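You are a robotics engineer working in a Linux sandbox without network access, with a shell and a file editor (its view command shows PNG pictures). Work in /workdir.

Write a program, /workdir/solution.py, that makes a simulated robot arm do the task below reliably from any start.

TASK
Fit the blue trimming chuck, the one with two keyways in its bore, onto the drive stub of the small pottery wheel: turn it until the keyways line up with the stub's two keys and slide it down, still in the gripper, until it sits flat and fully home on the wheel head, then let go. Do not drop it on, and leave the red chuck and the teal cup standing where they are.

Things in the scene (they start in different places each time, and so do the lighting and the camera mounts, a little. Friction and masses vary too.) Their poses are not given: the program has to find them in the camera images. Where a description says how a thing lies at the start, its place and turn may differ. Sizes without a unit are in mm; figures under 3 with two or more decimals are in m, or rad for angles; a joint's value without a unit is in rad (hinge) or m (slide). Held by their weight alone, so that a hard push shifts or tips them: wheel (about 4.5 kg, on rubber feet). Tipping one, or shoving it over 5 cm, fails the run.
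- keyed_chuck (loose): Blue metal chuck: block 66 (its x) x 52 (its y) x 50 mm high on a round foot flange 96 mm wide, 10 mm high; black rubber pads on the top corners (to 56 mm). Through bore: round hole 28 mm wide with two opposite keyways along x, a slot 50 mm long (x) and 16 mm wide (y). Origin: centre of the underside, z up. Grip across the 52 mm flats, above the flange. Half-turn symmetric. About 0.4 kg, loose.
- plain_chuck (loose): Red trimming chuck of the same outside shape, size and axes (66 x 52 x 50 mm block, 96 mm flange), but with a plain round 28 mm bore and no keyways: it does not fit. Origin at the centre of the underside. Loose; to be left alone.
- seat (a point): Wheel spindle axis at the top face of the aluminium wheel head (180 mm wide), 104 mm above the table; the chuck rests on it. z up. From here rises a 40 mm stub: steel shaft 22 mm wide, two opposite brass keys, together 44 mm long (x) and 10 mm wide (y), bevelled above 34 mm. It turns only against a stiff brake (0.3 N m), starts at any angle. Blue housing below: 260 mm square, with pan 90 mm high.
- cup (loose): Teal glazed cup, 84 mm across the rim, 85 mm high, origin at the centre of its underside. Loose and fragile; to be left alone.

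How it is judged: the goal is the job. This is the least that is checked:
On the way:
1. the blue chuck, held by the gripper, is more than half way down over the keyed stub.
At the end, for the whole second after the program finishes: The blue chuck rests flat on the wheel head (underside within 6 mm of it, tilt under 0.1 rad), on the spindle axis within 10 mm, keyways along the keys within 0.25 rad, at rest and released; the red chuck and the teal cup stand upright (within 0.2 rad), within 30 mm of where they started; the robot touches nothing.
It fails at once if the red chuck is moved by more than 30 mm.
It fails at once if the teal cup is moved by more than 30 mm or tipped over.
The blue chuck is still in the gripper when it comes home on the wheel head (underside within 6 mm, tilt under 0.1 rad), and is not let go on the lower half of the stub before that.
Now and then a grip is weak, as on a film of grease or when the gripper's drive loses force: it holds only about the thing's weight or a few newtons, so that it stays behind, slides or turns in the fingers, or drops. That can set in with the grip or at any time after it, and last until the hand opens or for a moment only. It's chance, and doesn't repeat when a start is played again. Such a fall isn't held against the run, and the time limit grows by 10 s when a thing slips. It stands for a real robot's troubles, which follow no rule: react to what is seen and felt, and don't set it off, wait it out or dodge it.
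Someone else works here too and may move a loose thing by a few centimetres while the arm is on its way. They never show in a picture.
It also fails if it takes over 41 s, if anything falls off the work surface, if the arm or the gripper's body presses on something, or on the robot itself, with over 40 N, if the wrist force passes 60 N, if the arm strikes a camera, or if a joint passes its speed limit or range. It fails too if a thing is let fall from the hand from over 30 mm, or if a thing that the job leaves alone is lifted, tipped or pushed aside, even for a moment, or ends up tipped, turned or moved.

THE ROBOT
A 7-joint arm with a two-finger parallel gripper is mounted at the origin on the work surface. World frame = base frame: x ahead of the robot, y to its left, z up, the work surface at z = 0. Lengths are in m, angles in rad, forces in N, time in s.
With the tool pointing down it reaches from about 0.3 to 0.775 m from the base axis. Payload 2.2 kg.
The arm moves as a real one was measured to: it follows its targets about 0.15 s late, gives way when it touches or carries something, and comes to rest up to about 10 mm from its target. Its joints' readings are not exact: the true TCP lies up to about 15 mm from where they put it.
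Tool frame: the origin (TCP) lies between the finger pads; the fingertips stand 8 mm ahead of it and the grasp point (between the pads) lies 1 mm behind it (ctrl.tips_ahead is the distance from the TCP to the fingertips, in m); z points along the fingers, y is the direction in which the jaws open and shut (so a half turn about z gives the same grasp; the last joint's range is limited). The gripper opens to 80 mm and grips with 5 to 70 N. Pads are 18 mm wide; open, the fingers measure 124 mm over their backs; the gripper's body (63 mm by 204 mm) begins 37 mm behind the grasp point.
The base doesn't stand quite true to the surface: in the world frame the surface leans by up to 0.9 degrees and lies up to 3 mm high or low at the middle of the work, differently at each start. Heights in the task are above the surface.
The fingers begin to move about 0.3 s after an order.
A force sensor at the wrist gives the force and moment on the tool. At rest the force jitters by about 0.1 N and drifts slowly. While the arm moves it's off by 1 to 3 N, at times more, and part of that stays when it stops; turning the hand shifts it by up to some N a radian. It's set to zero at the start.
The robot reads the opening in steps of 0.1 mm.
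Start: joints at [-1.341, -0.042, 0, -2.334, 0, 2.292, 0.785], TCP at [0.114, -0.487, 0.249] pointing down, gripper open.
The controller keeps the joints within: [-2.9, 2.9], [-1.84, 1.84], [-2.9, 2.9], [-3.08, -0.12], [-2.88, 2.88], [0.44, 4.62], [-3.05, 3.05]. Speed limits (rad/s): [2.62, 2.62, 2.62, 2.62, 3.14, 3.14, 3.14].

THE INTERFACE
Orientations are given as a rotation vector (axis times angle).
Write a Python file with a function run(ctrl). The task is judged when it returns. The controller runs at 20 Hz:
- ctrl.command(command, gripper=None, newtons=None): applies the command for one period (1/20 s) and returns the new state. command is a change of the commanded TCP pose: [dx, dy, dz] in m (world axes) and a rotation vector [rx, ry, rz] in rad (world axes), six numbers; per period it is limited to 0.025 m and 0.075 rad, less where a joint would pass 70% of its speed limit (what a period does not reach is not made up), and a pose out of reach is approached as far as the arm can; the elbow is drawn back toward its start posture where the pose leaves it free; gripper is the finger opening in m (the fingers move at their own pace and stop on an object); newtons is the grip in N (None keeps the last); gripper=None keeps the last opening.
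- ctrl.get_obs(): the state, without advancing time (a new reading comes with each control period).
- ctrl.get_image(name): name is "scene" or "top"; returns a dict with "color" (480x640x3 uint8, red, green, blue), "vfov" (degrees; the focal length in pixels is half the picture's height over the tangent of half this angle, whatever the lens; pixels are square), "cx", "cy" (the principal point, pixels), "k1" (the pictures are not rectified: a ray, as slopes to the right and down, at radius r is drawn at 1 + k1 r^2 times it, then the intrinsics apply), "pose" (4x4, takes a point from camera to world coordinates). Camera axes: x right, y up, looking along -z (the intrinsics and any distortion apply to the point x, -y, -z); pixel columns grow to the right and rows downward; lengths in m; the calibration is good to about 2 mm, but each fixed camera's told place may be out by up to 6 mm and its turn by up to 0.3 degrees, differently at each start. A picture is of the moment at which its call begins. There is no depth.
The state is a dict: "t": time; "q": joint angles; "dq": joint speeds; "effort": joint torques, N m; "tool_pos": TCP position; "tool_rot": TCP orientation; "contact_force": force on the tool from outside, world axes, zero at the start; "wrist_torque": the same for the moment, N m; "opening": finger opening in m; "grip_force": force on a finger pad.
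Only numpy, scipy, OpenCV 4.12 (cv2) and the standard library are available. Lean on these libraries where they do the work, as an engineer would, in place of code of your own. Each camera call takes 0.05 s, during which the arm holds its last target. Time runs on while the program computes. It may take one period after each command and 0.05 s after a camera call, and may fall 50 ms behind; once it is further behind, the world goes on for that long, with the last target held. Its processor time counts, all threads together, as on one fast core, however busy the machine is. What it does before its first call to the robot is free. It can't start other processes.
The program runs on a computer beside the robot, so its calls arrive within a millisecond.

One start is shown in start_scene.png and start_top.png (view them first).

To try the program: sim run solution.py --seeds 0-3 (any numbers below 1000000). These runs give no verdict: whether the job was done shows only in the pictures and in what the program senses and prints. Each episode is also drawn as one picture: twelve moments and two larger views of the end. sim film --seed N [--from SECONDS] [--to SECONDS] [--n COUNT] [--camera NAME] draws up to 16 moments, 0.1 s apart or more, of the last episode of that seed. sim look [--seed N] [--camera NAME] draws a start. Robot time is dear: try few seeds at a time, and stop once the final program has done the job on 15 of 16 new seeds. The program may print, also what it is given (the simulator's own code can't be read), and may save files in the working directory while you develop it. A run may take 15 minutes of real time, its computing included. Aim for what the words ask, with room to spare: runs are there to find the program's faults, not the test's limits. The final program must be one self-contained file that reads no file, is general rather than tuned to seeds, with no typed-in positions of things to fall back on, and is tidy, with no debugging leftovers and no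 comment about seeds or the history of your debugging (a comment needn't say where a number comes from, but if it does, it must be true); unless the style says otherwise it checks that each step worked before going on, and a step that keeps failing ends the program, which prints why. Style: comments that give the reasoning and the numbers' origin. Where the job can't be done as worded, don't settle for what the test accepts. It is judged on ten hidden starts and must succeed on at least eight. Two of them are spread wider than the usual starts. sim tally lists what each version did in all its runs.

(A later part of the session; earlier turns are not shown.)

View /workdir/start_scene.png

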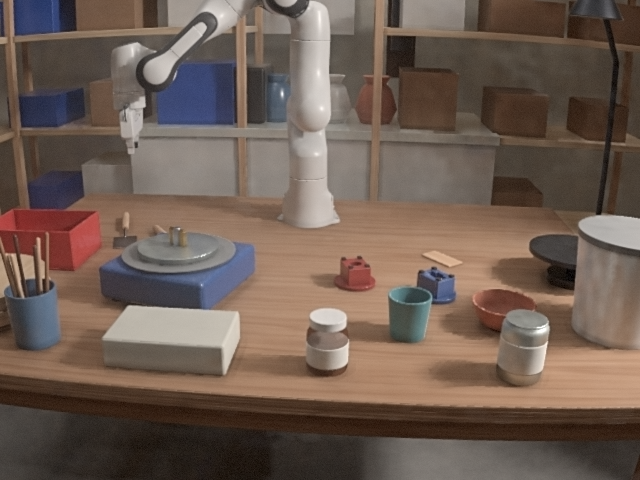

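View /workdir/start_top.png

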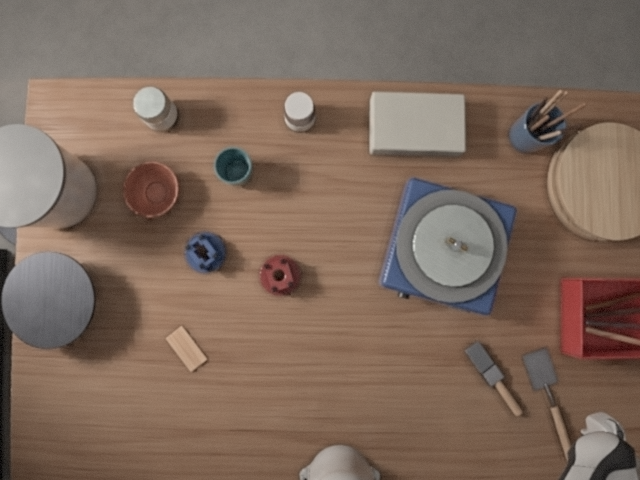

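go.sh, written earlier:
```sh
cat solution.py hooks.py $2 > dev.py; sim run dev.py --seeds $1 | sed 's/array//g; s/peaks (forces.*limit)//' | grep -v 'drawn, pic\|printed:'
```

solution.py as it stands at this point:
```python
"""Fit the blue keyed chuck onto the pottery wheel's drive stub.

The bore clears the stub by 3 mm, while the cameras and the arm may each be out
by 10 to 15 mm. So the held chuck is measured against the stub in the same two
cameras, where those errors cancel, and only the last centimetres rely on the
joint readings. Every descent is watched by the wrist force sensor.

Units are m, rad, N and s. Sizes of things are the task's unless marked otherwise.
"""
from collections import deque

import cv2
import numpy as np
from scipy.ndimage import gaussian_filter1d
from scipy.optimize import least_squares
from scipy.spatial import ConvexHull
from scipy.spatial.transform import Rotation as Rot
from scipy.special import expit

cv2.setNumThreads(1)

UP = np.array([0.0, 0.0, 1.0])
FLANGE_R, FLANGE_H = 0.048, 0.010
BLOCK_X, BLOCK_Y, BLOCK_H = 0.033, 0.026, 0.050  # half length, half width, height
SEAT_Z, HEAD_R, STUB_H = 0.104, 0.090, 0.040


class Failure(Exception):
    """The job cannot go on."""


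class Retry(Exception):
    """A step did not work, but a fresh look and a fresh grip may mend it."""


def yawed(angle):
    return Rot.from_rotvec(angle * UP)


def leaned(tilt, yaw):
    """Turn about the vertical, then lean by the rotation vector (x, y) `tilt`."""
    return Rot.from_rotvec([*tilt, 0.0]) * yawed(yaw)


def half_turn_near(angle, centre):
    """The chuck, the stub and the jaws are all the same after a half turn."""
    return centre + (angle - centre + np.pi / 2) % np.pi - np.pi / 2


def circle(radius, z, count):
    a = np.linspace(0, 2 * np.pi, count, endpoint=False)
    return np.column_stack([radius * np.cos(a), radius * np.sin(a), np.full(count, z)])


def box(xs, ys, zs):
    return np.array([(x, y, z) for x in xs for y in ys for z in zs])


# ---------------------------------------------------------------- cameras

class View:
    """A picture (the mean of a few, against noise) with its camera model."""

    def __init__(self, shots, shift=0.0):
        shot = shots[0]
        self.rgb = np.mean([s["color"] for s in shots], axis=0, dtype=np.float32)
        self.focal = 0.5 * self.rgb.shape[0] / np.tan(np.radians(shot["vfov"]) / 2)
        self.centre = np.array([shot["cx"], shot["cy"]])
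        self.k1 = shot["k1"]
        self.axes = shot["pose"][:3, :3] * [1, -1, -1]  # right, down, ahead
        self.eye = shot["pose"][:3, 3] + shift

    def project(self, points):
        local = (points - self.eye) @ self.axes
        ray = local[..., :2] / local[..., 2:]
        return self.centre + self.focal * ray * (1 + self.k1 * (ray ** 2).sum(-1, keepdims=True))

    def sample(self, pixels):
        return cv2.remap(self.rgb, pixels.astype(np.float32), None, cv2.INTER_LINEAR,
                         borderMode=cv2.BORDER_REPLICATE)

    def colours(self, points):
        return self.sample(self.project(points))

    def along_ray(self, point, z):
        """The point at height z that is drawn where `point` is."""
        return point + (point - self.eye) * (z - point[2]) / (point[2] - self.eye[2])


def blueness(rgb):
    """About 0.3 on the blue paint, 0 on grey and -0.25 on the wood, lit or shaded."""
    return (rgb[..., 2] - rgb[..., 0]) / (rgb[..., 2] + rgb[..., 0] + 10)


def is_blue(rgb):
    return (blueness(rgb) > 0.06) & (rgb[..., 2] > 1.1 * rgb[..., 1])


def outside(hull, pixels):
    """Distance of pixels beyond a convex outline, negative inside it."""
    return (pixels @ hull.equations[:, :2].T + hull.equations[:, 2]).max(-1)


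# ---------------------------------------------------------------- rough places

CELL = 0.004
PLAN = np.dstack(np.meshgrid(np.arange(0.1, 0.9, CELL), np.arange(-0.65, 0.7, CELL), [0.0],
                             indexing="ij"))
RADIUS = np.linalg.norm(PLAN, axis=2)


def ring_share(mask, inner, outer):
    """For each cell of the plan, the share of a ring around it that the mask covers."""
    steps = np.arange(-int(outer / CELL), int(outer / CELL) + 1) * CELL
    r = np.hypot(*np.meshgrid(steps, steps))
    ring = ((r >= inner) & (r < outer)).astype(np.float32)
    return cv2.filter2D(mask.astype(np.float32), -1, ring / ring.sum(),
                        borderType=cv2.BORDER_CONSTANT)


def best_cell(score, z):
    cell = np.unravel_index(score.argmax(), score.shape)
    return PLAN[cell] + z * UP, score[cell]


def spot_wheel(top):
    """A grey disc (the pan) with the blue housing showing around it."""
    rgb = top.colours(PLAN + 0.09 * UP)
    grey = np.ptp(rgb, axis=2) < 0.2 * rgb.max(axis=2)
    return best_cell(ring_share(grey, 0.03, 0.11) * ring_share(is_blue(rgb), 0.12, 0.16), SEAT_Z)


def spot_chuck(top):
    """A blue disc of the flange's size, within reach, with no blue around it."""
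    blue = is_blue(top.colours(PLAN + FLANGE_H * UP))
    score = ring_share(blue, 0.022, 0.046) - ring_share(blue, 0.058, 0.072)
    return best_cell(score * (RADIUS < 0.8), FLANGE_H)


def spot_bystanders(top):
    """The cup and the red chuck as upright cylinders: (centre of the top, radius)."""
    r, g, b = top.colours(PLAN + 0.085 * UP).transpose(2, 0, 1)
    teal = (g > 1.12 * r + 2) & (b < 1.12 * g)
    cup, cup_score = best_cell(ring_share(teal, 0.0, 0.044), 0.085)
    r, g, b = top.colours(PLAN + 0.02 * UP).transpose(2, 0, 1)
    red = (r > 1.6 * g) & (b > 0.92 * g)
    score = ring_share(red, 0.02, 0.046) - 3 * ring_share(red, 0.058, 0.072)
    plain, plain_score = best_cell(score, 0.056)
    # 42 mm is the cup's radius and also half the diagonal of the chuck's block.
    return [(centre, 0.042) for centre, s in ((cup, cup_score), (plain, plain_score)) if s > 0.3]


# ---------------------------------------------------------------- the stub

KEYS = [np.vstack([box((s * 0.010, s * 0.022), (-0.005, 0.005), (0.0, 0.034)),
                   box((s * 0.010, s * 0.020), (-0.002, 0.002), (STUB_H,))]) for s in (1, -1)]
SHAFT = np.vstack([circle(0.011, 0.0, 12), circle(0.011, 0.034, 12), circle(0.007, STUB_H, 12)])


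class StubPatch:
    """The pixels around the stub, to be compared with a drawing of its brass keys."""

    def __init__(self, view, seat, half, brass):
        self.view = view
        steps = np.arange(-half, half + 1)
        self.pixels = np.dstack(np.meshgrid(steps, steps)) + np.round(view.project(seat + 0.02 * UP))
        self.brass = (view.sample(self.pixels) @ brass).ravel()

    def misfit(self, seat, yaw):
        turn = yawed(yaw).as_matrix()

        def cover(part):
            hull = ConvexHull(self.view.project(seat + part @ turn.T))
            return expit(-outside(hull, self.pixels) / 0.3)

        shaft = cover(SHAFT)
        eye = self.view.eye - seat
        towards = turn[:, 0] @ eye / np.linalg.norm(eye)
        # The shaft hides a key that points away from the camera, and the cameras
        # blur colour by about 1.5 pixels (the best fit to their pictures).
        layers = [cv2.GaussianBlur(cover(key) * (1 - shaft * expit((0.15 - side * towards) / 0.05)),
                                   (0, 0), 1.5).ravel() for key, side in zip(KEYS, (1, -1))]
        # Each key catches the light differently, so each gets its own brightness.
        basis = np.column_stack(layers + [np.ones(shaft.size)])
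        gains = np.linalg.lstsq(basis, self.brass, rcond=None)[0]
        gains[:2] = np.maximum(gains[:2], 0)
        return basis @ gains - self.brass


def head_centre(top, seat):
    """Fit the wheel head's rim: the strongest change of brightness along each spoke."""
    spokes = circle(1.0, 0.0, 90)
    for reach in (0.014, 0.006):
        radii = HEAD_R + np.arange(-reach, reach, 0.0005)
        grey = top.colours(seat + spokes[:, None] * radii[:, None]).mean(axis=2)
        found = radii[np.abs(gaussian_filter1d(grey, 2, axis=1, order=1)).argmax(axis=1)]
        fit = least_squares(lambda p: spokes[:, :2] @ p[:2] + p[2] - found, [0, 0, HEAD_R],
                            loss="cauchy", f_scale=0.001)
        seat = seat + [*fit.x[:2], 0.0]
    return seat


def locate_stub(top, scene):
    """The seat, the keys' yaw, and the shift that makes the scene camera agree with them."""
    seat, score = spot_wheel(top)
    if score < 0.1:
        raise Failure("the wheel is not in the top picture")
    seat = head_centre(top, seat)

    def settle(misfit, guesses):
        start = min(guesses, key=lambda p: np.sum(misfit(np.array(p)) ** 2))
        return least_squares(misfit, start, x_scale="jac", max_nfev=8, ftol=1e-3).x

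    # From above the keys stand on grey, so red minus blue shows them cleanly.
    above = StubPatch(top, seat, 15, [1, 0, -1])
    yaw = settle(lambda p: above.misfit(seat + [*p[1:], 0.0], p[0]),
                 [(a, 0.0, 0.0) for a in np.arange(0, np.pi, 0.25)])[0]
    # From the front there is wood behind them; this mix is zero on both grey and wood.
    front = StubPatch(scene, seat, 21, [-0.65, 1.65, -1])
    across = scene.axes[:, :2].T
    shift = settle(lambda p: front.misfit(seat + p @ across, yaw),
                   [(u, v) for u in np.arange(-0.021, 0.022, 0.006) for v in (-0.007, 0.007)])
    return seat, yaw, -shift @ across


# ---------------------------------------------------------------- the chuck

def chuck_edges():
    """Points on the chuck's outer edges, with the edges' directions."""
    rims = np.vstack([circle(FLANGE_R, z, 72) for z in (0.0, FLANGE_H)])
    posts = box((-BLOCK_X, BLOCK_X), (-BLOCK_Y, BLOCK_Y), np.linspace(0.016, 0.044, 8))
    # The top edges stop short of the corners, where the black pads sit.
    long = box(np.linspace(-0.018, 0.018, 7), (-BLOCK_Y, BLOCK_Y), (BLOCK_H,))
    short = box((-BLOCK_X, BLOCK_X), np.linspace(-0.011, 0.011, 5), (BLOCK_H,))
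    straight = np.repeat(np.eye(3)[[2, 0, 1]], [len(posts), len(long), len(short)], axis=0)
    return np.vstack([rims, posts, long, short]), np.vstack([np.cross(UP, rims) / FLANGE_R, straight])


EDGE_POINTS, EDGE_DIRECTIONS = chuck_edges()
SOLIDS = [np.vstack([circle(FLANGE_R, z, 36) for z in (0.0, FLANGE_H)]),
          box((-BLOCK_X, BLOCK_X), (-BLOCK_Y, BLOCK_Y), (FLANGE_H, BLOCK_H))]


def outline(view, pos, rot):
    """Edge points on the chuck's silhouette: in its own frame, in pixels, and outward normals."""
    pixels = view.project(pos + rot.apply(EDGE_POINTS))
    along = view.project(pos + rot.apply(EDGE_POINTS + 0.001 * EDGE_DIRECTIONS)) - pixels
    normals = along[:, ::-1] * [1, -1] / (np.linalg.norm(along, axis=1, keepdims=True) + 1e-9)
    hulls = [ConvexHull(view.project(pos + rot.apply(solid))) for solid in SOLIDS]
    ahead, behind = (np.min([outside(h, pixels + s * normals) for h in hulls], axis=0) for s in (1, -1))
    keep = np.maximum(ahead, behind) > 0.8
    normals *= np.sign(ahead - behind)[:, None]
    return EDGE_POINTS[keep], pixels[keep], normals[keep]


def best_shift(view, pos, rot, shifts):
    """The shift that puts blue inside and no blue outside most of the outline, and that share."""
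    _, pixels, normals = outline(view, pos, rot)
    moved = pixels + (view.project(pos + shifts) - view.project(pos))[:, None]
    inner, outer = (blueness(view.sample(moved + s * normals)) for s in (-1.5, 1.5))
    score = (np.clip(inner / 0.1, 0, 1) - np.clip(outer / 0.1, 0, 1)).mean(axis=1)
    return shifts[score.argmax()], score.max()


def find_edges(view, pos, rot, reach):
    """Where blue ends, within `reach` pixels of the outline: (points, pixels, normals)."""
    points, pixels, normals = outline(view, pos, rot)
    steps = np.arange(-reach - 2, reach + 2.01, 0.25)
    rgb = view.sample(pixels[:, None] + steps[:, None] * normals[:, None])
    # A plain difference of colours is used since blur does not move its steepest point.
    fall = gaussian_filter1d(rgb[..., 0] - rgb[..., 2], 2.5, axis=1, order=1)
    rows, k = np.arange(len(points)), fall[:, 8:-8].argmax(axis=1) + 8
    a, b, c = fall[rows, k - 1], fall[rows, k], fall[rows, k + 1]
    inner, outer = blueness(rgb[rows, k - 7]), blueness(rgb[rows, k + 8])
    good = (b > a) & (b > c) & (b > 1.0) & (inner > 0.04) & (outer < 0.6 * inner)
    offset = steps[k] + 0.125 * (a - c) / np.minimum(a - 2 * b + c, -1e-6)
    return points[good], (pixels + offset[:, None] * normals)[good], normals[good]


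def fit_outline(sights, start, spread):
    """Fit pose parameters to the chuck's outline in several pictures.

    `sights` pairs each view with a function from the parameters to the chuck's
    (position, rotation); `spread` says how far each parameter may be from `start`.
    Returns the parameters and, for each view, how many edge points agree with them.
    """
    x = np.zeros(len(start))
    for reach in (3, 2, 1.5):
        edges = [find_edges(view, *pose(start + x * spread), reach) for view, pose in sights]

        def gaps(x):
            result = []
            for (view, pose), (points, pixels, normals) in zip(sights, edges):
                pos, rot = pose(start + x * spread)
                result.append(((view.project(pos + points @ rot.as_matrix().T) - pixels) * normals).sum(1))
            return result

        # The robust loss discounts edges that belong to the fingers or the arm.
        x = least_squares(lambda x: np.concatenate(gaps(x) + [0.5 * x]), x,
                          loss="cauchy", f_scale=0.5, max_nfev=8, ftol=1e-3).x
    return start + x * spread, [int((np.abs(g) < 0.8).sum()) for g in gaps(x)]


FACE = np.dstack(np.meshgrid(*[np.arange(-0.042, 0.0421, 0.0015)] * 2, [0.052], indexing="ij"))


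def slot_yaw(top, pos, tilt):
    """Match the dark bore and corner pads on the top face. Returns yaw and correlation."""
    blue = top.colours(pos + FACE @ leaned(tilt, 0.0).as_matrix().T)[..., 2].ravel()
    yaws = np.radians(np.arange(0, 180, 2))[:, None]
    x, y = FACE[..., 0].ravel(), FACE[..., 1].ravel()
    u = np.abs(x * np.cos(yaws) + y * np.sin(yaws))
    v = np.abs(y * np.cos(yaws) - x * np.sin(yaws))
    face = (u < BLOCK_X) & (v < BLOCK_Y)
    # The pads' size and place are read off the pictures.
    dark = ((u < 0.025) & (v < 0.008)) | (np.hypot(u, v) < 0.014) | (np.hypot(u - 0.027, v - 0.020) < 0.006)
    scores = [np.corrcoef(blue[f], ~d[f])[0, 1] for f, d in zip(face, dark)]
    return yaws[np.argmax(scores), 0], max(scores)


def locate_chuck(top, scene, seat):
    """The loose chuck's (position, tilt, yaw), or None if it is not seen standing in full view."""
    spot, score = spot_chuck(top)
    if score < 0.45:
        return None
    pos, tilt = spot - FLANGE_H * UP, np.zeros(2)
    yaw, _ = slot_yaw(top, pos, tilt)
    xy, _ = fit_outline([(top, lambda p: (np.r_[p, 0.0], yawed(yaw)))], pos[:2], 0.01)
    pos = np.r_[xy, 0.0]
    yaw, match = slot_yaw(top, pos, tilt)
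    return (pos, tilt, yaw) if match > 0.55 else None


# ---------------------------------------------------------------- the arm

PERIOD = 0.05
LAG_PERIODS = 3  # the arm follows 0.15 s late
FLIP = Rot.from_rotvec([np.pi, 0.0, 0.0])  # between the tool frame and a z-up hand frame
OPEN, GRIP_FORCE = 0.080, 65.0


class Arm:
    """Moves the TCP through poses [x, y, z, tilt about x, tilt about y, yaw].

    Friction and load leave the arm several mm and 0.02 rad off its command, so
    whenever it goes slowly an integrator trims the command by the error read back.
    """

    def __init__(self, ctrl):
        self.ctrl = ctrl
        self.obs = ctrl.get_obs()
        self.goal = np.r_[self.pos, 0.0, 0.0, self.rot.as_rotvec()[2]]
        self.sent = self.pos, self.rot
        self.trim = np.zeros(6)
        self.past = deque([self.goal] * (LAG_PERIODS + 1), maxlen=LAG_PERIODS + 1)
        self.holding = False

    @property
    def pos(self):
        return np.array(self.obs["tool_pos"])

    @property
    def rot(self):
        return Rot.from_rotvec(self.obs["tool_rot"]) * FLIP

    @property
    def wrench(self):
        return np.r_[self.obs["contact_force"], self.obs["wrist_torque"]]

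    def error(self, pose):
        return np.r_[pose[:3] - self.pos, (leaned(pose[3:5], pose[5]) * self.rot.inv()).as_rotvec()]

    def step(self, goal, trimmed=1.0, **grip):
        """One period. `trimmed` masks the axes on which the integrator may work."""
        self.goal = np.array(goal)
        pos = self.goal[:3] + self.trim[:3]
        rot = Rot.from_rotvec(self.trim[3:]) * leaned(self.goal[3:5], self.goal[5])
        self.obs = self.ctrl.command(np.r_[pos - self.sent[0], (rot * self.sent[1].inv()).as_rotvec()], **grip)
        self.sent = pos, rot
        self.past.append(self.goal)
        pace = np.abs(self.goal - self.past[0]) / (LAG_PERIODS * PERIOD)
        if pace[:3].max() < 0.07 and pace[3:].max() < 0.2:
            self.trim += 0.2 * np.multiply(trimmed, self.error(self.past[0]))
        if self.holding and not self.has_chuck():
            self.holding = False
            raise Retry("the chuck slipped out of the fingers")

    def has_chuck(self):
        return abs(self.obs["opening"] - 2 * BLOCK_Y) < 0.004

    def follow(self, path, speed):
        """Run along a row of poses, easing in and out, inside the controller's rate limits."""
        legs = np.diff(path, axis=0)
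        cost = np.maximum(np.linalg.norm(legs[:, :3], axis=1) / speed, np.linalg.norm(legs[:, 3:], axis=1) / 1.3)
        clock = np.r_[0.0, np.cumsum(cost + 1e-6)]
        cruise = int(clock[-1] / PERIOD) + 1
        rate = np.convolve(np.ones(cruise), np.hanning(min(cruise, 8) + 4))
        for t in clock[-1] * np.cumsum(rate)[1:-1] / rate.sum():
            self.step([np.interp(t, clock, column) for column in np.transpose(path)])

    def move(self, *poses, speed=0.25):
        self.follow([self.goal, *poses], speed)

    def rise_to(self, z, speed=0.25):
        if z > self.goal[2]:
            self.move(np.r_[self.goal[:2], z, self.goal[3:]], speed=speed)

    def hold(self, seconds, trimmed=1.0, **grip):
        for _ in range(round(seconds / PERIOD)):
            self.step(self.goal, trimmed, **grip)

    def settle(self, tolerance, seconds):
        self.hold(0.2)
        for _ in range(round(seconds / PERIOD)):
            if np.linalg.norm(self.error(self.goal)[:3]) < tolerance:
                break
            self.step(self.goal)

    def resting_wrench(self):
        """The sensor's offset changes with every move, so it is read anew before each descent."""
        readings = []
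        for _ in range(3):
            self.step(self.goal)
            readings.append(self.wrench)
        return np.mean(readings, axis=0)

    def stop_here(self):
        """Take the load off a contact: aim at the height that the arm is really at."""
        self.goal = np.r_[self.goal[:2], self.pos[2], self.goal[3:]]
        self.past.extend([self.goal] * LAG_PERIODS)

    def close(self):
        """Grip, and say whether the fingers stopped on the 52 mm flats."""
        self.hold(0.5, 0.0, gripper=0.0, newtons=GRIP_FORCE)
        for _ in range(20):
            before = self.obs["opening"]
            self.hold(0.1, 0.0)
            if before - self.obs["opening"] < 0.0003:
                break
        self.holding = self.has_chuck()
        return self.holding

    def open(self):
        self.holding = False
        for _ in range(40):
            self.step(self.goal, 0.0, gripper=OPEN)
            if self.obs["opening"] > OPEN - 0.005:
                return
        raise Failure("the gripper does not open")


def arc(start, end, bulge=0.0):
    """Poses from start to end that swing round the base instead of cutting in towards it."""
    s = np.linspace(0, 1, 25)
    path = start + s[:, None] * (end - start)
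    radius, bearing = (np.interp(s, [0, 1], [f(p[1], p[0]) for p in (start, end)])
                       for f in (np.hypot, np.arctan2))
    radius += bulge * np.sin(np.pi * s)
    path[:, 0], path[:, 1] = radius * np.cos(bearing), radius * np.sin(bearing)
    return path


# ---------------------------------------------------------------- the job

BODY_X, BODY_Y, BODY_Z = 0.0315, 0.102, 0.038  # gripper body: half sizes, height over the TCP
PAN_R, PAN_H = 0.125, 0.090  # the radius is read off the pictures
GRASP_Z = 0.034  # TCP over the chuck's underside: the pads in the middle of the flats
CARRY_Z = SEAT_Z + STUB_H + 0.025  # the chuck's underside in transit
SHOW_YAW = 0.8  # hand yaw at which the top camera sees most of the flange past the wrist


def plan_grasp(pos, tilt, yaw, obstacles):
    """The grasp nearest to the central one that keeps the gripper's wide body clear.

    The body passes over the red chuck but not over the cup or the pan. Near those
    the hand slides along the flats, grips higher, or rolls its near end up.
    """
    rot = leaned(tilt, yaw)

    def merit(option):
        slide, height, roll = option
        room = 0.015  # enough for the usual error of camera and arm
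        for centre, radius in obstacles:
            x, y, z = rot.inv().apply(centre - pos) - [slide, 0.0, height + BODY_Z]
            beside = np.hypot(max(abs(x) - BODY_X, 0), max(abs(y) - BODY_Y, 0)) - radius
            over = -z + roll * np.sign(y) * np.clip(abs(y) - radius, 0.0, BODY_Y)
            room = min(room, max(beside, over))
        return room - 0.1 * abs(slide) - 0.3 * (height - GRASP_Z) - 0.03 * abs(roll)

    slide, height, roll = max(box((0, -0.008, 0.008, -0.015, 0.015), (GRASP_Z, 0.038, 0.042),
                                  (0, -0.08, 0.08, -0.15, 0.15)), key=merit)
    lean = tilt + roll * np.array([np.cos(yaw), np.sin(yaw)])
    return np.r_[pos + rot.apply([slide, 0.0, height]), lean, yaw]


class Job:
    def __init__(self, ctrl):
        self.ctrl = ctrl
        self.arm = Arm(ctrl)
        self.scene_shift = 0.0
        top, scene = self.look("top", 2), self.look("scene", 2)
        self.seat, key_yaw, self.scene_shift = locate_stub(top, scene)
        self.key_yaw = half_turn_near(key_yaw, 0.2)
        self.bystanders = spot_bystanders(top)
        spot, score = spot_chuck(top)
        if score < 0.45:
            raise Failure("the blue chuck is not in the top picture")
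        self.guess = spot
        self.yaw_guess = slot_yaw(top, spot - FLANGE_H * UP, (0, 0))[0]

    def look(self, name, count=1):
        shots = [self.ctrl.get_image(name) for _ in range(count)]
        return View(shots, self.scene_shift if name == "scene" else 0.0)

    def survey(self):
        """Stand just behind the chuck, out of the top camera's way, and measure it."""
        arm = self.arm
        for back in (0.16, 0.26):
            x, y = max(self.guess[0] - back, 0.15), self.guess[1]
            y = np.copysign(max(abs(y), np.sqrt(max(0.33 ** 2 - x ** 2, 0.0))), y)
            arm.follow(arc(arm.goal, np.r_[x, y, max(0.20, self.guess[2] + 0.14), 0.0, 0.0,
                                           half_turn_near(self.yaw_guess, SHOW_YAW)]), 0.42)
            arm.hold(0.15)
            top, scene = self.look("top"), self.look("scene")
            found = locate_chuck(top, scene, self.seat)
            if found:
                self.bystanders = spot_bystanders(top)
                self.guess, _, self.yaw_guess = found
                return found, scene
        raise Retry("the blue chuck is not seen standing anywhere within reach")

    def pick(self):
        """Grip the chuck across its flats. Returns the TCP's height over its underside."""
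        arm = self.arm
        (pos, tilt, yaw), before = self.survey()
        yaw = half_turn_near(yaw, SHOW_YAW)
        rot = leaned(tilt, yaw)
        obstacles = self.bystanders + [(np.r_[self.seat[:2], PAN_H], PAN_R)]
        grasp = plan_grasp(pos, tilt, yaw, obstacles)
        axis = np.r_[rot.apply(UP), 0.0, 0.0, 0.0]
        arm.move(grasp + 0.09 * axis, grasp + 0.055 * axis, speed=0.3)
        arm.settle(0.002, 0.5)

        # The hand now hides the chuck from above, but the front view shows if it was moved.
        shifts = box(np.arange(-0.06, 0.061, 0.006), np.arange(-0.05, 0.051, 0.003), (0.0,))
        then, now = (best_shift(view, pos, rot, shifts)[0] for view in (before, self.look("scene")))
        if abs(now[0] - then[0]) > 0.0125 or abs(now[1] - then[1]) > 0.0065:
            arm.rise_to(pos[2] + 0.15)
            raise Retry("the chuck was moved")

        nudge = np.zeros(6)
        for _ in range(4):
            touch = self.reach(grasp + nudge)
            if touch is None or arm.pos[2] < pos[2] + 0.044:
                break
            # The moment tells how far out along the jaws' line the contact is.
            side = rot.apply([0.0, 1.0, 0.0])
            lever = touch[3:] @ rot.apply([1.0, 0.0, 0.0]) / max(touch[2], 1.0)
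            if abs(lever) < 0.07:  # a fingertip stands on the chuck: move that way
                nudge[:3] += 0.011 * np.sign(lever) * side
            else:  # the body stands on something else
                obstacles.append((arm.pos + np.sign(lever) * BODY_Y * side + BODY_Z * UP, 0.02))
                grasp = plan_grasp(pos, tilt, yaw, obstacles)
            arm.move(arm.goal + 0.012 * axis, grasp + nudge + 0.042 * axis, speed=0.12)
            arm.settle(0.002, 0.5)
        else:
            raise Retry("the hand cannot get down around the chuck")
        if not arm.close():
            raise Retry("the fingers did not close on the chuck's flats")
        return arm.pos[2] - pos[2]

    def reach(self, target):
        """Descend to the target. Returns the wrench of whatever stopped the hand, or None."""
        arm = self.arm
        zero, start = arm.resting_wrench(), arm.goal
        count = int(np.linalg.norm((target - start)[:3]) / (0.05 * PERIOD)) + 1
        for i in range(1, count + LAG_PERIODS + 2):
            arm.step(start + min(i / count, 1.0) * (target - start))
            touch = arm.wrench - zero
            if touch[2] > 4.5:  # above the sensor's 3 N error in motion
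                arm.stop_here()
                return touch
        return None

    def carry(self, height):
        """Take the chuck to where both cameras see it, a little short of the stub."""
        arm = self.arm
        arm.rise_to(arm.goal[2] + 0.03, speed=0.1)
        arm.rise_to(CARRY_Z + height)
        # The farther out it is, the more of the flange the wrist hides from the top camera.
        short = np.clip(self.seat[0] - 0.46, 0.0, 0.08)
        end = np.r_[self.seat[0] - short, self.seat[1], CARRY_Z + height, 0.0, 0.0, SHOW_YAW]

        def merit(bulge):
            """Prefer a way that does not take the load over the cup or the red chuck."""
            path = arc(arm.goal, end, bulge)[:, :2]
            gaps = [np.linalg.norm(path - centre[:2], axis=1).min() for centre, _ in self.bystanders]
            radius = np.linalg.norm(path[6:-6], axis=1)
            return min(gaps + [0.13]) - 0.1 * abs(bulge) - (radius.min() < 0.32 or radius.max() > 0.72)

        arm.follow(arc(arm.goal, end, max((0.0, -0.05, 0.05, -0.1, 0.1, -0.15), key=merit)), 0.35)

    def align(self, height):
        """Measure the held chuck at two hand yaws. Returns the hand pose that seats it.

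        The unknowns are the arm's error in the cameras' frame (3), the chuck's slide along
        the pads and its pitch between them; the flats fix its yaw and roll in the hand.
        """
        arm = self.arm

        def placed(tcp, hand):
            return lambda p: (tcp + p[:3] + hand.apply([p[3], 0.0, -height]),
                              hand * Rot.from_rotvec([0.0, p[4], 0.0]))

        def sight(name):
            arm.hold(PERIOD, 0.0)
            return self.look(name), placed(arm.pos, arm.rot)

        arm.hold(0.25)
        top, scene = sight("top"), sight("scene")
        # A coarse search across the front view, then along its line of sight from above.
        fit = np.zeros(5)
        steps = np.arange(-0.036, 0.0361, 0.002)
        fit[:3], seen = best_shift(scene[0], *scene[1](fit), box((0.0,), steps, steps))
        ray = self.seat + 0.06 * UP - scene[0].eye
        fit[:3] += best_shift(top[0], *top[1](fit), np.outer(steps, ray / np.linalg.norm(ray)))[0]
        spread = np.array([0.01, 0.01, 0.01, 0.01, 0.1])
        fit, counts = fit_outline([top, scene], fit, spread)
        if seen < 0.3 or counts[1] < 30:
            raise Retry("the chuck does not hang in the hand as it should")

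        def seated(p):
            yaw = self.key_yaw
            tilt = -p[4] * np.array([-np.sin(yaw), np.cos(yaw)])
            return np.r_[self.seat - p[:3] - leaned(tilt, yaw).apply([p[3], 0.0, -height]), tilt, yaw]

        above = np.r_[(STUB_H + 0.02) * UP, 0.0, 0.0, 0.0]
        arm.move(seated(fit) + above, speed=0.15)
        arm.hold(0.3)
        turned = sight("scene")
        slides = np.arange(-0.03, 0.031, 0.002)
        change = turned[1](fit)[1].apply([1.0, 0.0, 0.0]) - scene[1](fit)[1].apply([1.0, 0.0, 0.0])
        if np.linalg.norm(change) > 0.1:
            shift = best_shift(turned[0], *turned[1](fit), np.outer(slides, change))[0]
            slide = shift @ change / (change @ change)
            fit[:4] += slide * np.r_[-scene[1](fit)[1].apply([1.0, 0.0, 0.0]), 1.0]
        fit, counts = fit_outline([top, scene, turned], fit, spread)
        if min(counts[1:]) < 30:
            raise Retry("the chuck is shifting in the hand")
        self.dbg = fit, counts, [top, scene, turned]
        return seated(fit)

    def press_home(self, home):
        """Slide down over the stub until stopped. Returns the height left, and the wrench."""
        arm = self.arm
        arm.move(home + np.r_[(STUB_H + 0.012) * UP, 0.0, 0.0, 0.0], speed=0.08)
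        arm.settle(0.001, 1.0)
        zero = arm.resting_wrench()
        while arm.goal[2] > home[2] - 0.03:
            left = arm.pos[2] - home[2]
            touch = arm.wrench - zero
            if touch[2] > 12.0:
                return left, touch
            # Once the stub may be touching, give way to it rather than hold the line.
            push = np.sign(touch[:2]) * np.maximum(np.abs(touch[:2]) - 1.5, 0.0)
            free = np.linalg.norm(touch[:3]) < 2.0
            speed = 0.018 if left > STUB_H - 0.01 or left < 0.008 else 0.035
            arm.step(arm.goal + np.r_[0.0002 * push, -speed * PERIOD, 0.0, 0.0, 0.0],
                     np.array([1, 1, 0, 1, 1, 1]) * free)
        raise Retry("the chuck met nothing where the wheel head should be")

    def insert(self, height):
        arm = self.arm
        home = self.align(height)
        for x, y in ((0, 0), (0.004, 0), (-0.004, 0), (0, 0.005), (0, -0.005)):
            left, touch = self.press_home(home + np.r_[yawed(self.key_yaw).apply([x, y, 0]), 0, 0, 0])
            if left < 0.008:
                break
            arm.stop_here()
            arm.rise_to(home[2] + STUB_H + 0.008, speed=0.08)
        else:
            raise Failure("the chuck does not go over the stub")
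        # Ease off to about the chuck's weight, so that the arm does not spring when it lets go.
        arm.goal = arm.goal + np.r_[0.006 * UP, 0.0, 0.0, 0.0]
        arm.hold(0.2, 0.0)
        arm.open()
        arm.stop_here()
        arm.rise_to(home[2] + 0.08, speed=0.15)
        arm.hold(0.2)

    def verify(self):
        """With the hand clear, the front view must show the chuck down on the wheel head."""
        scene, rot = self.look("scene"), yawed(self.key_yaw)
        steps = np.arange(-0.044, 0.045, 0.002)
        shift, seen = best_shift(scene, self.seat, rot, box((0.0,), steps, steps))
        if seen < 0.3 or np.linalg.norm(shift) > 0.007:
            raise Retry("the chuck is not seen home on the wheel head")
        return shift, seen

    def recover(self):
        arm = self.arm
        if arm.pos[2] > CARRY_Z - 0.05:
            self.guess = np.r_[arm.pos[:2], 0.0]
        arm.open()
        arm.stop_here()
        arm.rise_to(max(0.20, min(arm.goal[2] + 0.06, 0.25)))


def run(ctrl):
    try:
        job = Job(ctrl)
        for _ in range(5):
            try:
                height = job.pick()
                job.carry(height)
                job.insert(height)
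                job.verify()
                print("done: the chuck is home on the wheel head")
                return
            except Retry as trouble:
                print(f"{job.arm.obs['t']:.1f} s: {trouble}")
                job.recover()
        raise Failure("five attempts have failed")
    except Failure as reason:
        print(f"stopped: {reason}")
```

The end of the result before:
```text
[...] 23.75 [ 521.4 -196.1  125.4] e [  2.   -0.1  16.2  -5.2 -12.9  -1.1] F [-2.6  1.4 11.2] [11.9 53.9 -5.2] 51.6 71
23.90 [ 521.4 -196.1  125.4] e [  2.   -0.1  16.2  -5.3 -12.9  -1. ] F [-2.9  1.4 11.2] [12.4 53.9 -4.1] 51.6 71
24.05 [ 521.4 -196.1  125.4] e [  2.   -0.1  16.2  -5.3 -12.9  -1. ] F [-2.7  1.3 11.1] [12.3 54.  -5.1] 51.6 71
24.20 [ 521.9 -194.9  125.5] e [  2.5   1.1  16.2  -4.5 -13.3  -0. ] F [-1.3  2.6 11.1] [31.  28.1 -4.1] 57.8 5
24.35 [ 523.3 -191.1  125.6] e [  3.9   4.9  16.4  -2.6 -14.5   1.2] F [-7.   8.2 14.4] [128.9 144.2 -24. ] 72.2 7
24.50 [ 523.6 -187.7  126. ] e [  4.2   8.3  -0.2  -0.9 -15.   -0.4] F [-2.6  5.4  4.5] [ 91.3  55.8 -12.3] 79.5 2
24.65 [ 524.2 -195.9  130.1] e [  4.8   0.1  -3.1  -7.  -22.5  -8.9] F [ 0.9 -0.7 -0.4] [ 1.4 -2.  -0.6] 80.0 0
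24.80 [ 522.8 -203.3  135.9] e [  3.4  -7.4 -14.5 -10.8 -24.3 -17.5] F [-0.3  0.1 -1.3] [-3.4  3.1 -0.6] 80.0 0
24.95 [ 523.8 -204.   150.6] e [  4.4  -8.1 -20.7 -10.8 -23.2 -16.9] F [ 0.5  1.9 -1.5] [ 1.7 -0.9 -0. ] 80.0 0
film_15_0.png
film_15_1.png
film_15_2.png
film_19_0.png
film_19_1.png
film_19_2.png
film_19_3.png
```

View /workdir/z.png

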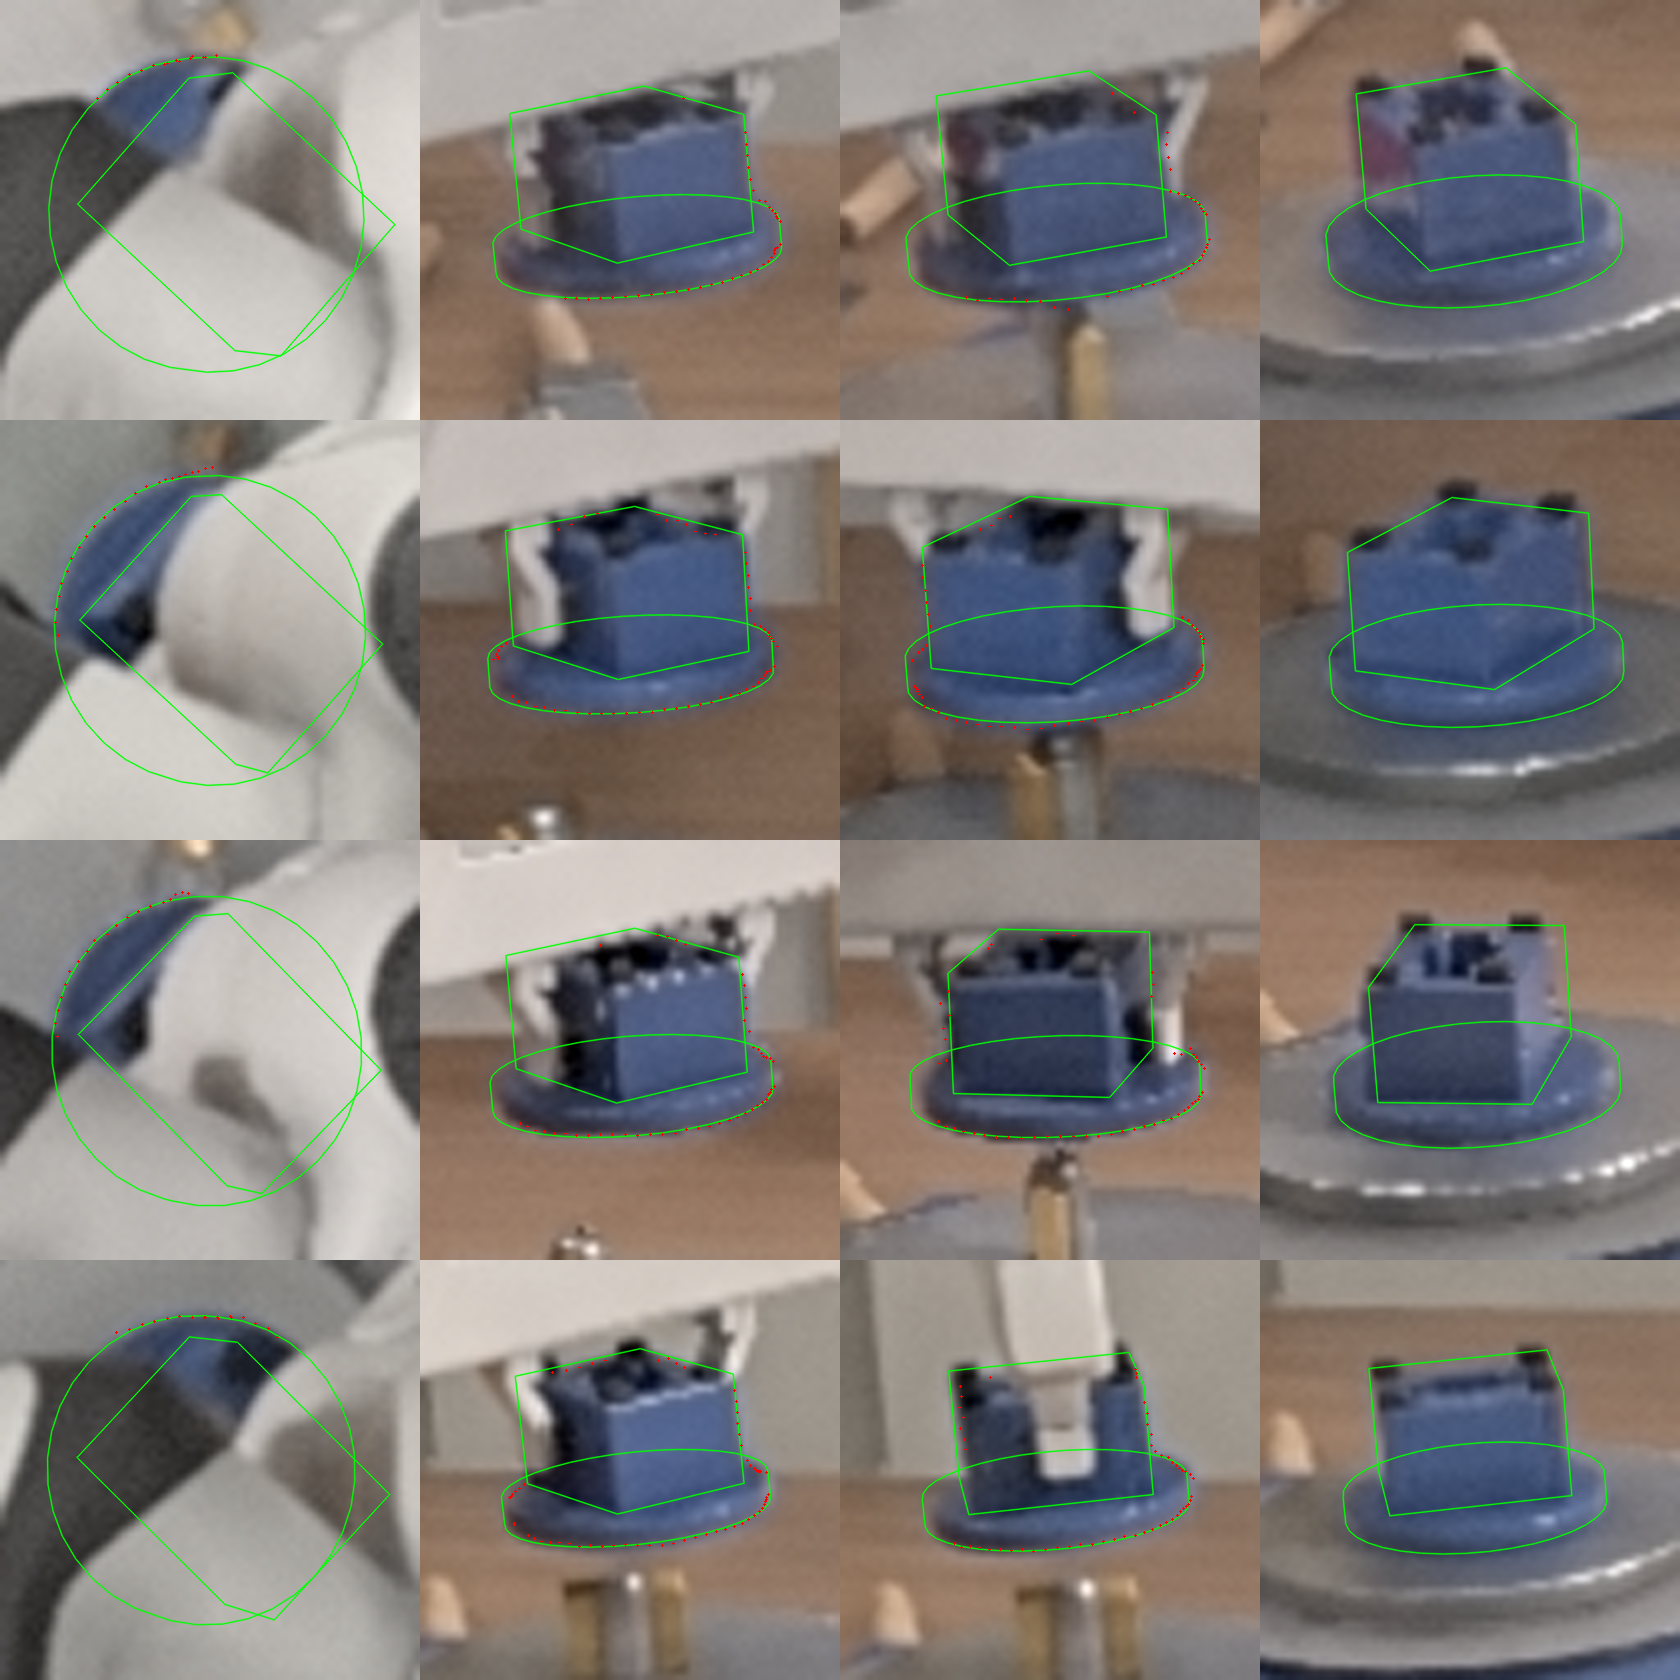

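```bash
cd /workdir; python3 - <<'E'
s=open('solution.py').read()
def rep(a,b):
    global s
    assert s.count(a)==1,(s.count(a),a); s=s.replace(a,b)
rep("LAG_PERIODS = 3  # the arm follows 0.15 s late","LAG_PERIODS = 4  # the arm follows 0.15 s late, and the reading comes a period after the command")
rep('''        arm.move(grasp + 0.09 * axis, grasp + 0.055 * axis, speed=0.3)
        arm.settle(0.002, 0.5)
''','''        on_top = np.r_[pos, tilt, yaw] + (BLOCK_H + self.ctrl.tips_ahead) * axis
        arm.hold(PERIOD, gripper=FEELING)
        arm.move(on_top + 0.07 * axis, on_top + 0.035 * axis, speed=0.3)
        arm.hold(0.25)
''')
rep('''        nudge = np.zeros(6)
        for _ in range(4):
            touch = self.reach(grasp + nudge)
            if touch is None or arm.pos[2] < pos[2] + 0.044:
                break
''','''        # Sag and the table's lean put the height out by up to 15 mm, so feel for the top face.
        if self.reach(on_top - 0.022 * axis, 0.04) is None:
            raise Retry("the fingertips did not meet the chuck's top")
        nudge = (arm.pos[2] - on_top[2]) * axis
        underside = pos[2] + nudge[2]
        print('zerr',nudge[2]*1e3,np.hypot(*pos[:2]))
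        arm.hold(PERIOD, gripper=OPEN)
        arm.move(grasp + nudge + (on_top[2] + 0.008 - grasp[2]) * axis)
        arm.open()

        for _ in range(4):
            touch = self.reach(grasp + nudge, 0.05)
            if touch is None or arm.pos[2] < underside + 0.046:
                break
''')
rep("grasp + nudge + 0.042 * axis, speed=0.12)\n            arm.settle(0.002, 0.5)","grasp + nudge + 0.035 * axis, speed=0.12)\n            arm.hold(0.3)")
rep("        return arm.pos[2] - pos[2]\n","        return arm.pos[2] - pos[2]\n")
rep("def reach(self, target):","def reach(self, target, speed):")
rep("/ (0.05 * PERIOD))","/ (speed * PERIOD))")
rep("GRASP_Z = 0.034 ","FEELING = 0.030  # opening at which both fingertips land on the top face, astride the bore\nGRASP_Z = 0.034 ")
a=s.index('    def settle(self'); b=s.index('    def resting_wrench'); s=s[:a]+s[b:]
rep("CARRY_Z = SEAT_Z + STUB_H + 0.025","CARRY_Z = SEAT_Z + STUB_H + 0.03")
rep("spread = np.array([0.01, 0.01, 0.01, 0.01, 0.1])","spread = np.array([0.01, 0.01, 0.01, 0.01, 0.0005])")
rep("(STUB_H + 0.02) * UP","(STUB_H + 0.022) * UP")
rep("        arm.hold(0.3)\n        turned","        arm.hold(0.3, LEVEL)\n        turned")
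rep("OPEN, GRIP_FORCE =","LEVEL = np.array([1, 1, 0, 1, 1, 1])  # trim every axis but the height\nOPEN, GRIP_FORCE =")
a=s.index("        arm.move(home + np.r_[(STUB_H + 0.012)"); b=s.index('        raise Retry("the chuck met nothing')
s=s[:a]+'''        zero = arm.resting_wrench()
        arm.goal = np.r_[home[:2], arm.goal[2], home[3:]]
        patience = 30
        while arm.goal[2] > home[2] - 0.04:
            left = arm.pos[2] - home[2]
            touch = arm.wrench - zero
            if touch[2] > 12.0:
                return left, touch
            speed = 0.02 if left > STUB_H - 0.008 or left < 0.009 else 0.035
            # Joint friction shifts the hand as the descent begins: let the trim catch up first.
            off = np.linalg.norm(arm.error(home)[:2])
            if STUB_H < left < STUB_H + 0.009 and off > 0.0012 and patience:
                speed, patience = 0.0, patience - 1
            # Once the stub is touching, give way to it rather than hold the line.
            push = np.sign(touch[:2]) * np.maximum(np.abs(touch[:2]) - 1.5, 0.0)
            free = np.linalg.norm(touch[:3]) < 2.0
            arm.step(arm.goal + np.r_[0.0002 * push, -speed * PERIOD, 0.0, 0.0, 0.0], LEVEL * free)
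'''+s[b:]
open('solution.py','w').write(s)
E
cat > probe.py <<'E'
_ph=Job.press_home
def _probe(self,home):
    r=_ph(self,home); arm=self.arm
    if r[0]>0.008: return r
    arm.stop_here(); arm.rise_to(home[2]+0.018); arm.hold(.5); zero=arm.resting_wrench(); g0=arm.goal.copy(); out=[]
    for ax in range(3):
        d=np.r_[yawed(self.key_yaw).apply(np.eye(3)[ax]),0,0,0] if ax<2 else np.eye(6)[5]
        v=[]
        for sg in (1,-1):
            for i in range(60):
                arm.step(arm.goal+sg*d*(.0009 if ax<2 else .012),0.0)
                if -sg*(arm.wrench-zero)@d>(3 if ax<2 else .1): break
            v.append(-arm.error(home)@d); arm.goal=g0.copy()
        out.append(v); g0=g0+d*(np.mean(v)-(g0-home)@d); arm.goal=g0.copy(); arm.hold(.5)
    out=np.array(out)*1e3; e=yawed(self.key_yaw).apply([*out.mean(1)[:2],0])
    print('PROBE centre',out.mean(1),'play',out[:,0]-out[:,1],'world',e)
    _E.append(('probe',home,e/1e3,out))
    return _ph(self,arm.goal*[1,1,0,1,1,1]+home*[0,0,1,0,0,0])
Job.press_home=_probe
E
sh go.sh 4-9 probe.py
```

```text
seed 4: ran (30.1 s)
  : {'wrist_N': 10.72, 'joint_speed': 0.48}
      0.2 __init__ (([ 537.3, -286.3,  104. ]), 0.04, ([ 2.1,  5.4, -6.8]))
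      3.5 survey (([466. , 104.8,   0. ]), ([0., 0.]), 1.95, [([748., 182.,  85.]), ([528., 406.,  56.])])
      6.0 reach (([-4.5, -1.9,  8.9, -0.1,  0.7,  0. ]), ([  0.5,   0.2,   0. ,   7.1, -18.4,   4.9]), ([ 466. ,  104.8,   67.5,    0. ,    0. , 1954.8]))
    zerr 9.5196164124249 0.47762952413560306
      7.8 reach (None, ([ 3.7,  0.2, -4.1, -4.1,  5. , -1.2]), ([ 466. ,  104.8,   43.5,    0. ,    0. , 1954.8]))
     13.9 align (([-6.3,  6.1, -1.1, -5.7, -0.1]), [17, 47, 41])
     18.1 press_home (1.8, ([-1.7,  1.6, 12.4]), ([-6.8, 43.6, -7.6]))
    PROBE centre [ 0.4 -0.9 30.1] play [  6.1   5.  290. ] world [ 0.4 -0.9  0. ]
     26.7 press_home (1.9, ([-1.9,  1.4, 12.4]), ([-4.2, 40.4, -7.2]))
     28.8 verify (([ 0.,  0., -2.]), 0.67)
    done: the chuck is home on the wheel head
    log 537_286
seed 5: ran (30.45 s)
  : {'wrist_N': 9.18, 'joint_speed': 0.39}
      0.2 __init__ (([ 476.4, -233.3,  104. ]), 1.67, ([-1.9,  8.6,  3. ]))
      3.1 survey (([516.3, 243.2,   0. ]), ([0., 0.]), 1.15, [([724., 262.,  85.]), ([576., 362.,  56.])])
      5.8 reach (([-3.9, -1.3, 13. , -0.5,  0.6, -0.1]), ([  0.5,   0.7,   0. ,  15.5, -12.5,   6.7]), ([ 516.3,  243.2,   66.2,    0. ,    0. , 1151.9]))
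    zerr 8.184145751255985 0.5707314933508366
      7.6 reach (None, ([ 4.3,  2.1, -2.6, -2. ,  2.5,  0.1]), ([ 516.3,  243.2,   42.2,    0. ,    0. , 1151.9]))
     14.1 align (([-4.7,  8.4,  8.4,  2.2, -0.1]), [21, 48, 51])
     18.6 press_home (2.5, ([-1.6,  1.1, 12.6]), ([-2.1, 78.6, -7. ]))
    PROBE centre [-1.1  0.4 23.2] play [  5.9   6.  277.8] world [-0.3 -1.1  0. ]
     27.1 press_home (2.5, ([-1.9,  0.3, 12.4]), ([-6.3, 79.8, -4.8]))
     29.1 verify (([0., 0., 0.]), 0.52)
    done: the chuck is home on the wheel head
    log 476_233
seed 6: ran (29.3 s, 0.05 s of it while the program computed)
  : {'wrist_N': 9.16, 'joint_speed': 0.34}
      0.2 __init__ (([ 475.5, -169. ,  104. ]), 1.39, ([-0.2,  1. ,  0.3]))
      3.8 survey (([536.9, 298. ,   0. ]), ([0., 0.]), 2.27, [([744., 234.,  85.]), ([512., 142.,  56.])])
      6.3 reach (([-5.5, -2.6, 14.6, -0.3,  0.8,  0. ]), ([  5.5,   3.8,   0. ,  16.9, -14.1,   4.9]), ([ 536.9,  298. ,   67.8,    0. ,    0. , 2268.9]))
    zerr 9.750437238270633 0.6140164447870157
      8.2 reach (None, ([ 2.4,  1.4, -0.1, -2.5,  2.1, -0.1]), ([ 536.9,  298. ,   43.8,    0. ,    0. , 2268.9]))
     14.8 align (([-4.8,  0.3,  3.7, -5.1, -0.1]), [22, 35, 40])
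     18.4 press_home (2.3, ([-1.4,  0.8, 12.2]), ([ 7.7, 89.4, -2.6]))
    PROBE centre [-0.6 -0.5  1.3] play [  6.3   6.  292. ] world [ 0.4 -0.7  0. ]
     26.0 press_home (2.3, ([-6.9,  2.5, 23.7]), ([ 37.1, 146.4,   3. ]))
     28.0 verify (([0., 0., 0.]), 0.75)
    done: the chuck is home on the wheel head
    log 475_169
seed 7: ran (29.95 s)
  : {'wrist_N': 11.16, 'joint_speed': 0.5}
      0.2 __init__ (([546.9, -73.7, 104. ]), -0.78, ([ 2. , -5.6, -3.8]))
      3.2 survey (([401.3, 287.4,   0. ]), ([0., 0.]), 3.11, [([736., 250.,  85.]), ([540., 146.,  56.])])
      5.8 reach (([-8.1, -5.8, 22.9, -0.5,  1.7,  0.2]), ([  1.9,   0.9,   0. ,   9.3, -11.9,  10.3]), ([401.3, 287.4,  66.8,   0. ,   0. , -34.9]))
    zerr 8.806529423849318 0.49360204300827604
      7.7 reach (None, ([ 4.2,  2.9, -3.7, -1.5,  1.7, -0.8]), ([401.3, 287.4,  42.8,   0. ,   0. , -34.9]))
     14.4 align (([-4.5,  1.9,  3. ,  9.3, -0.2]), [40, 36, 34])
     18.1 press_home (0.8, ([-1.9, -0.2, 12.1]), ([11.5, 68.4,  4.6]))
    PROBE centre [ 1.3 -0.9 19.5] play [  6.3   5.1 290.5] world [ 0.3 -1.5  0. ]
     26.6 press_home (0.8, ([-2.3, -0. , 12.7]), ([32.8, 64.3,  4.7]))
     28.6 verify (([ 0.,  0., -4.]), 0.65)
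    done: the chuck is home on the wheel head
    log 546_73
seed 8: ran (32.9 s)
  : {'wrist_N': 10.89, 'joint_speed': 0.53}; upsets: ['keyed_chuck was moved 16 mm at 3.9 s']
      0.2 __init__ (([ 428.5, -174. ,  104. ]), 1.28, ([-1.3, -3.3,  4.6]))
      3.1 survey (([530.8, 243.5,   0. ]), ([0., 0.]), 2.62, [([704., 242.,  85.]), ([544., 366.,  56.])])
    5.2 s: the chuck was moved
      7.7 survey (([540.1, 256.6,   0. ]), ([0., 0.]), 2.62, [([704., 242.,  85.]), ([544., 366.,  56.])])
     10.3 reach (([-1.5, -1.4,  8. , -0. ,  0.4,  0. ]), ([-0.8,  0.4,  0. ,  8.6, -8.1, -8.3]), ([ 540.1,  256.6,   64.6,    0. ,    0. , -523.6]))
    zerr 6.619038186017563 0.5979464806220326
     12.2 reach (None, ([ 4.6,  2.1, -2.7, -2.4,  0.8,  1.3]), ([ 540.1,  256.6,   40.6,    0. ,    0. , -523.6]))
     18.3 align (([-7.3, -3.3,  1.2, 10.4, -0.1]), [34, 41, 42])
     21.7 press_home (1.6, ([-4.1,  2.3, 12.5]), ([10.2, 96.2,  0.2]))
    PROBE centre [-0.9  2.2 20.1] play [  6.2   6.  283.1] world [-2.4 -0.2  0. ]
     29.6 press_home (1.5, ([-1.8,  1.2, 12.8]), ([-14.6,  89.1,  -8.3]))
     31.6 verify (([ 0., -2., -2.]), 0.56)
    done: the chuck is home on the wheel head
    log 428_174
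seed 9: ran (26.6 s)
  : {'wrist_N': 2.71, 'joint_speed': 0.26}; upsets: ['keyed_chuck was moved 22 mm at 4.6 s']
      0.2 __init__ (([ 509.7, -266.2,  104. ]), 0.84, ([ 0.3, -2.1, -0.3]))
      3.9 survey (([400.7, 468.7,   0. ]), ([0., 0.]), 3.07, [([752., 230.,  85.]), ([568., 142.,  56.])])
    6.0 s: the chuck was moved
      8.4 survey (([381.8, 457.7,   0. ]), ([0., 0.]), 3.07, [([752., 230.,  85.]), ([568., 142.,  56.])])
    10.4 s: the chuck was moved
     12.9 survey (([381.8, 457.8,   0. ]), ([0., 0.]), 3.07, [([752., 230.,  85.]), ([568., 142.,  56.])])
    14.9 s: the chuck was moved
     17.4 survey (([381.6, 457.9,   0. ]), ([0., 0.]), 3.07, [([752., 230.,  85.]), ([568., 142.,  56.])])
    19.4 s: the chuck was moved
     21.9 survey (([381.6, 457.8,   0. ]), ([0., 0.]), 3.07, [([752., 230.,  85.]), ([568., 142.,  56.])])
    23.9 s: the chuck was moved
    stopped: five attempts have failed
    log 509_266
6 run
```

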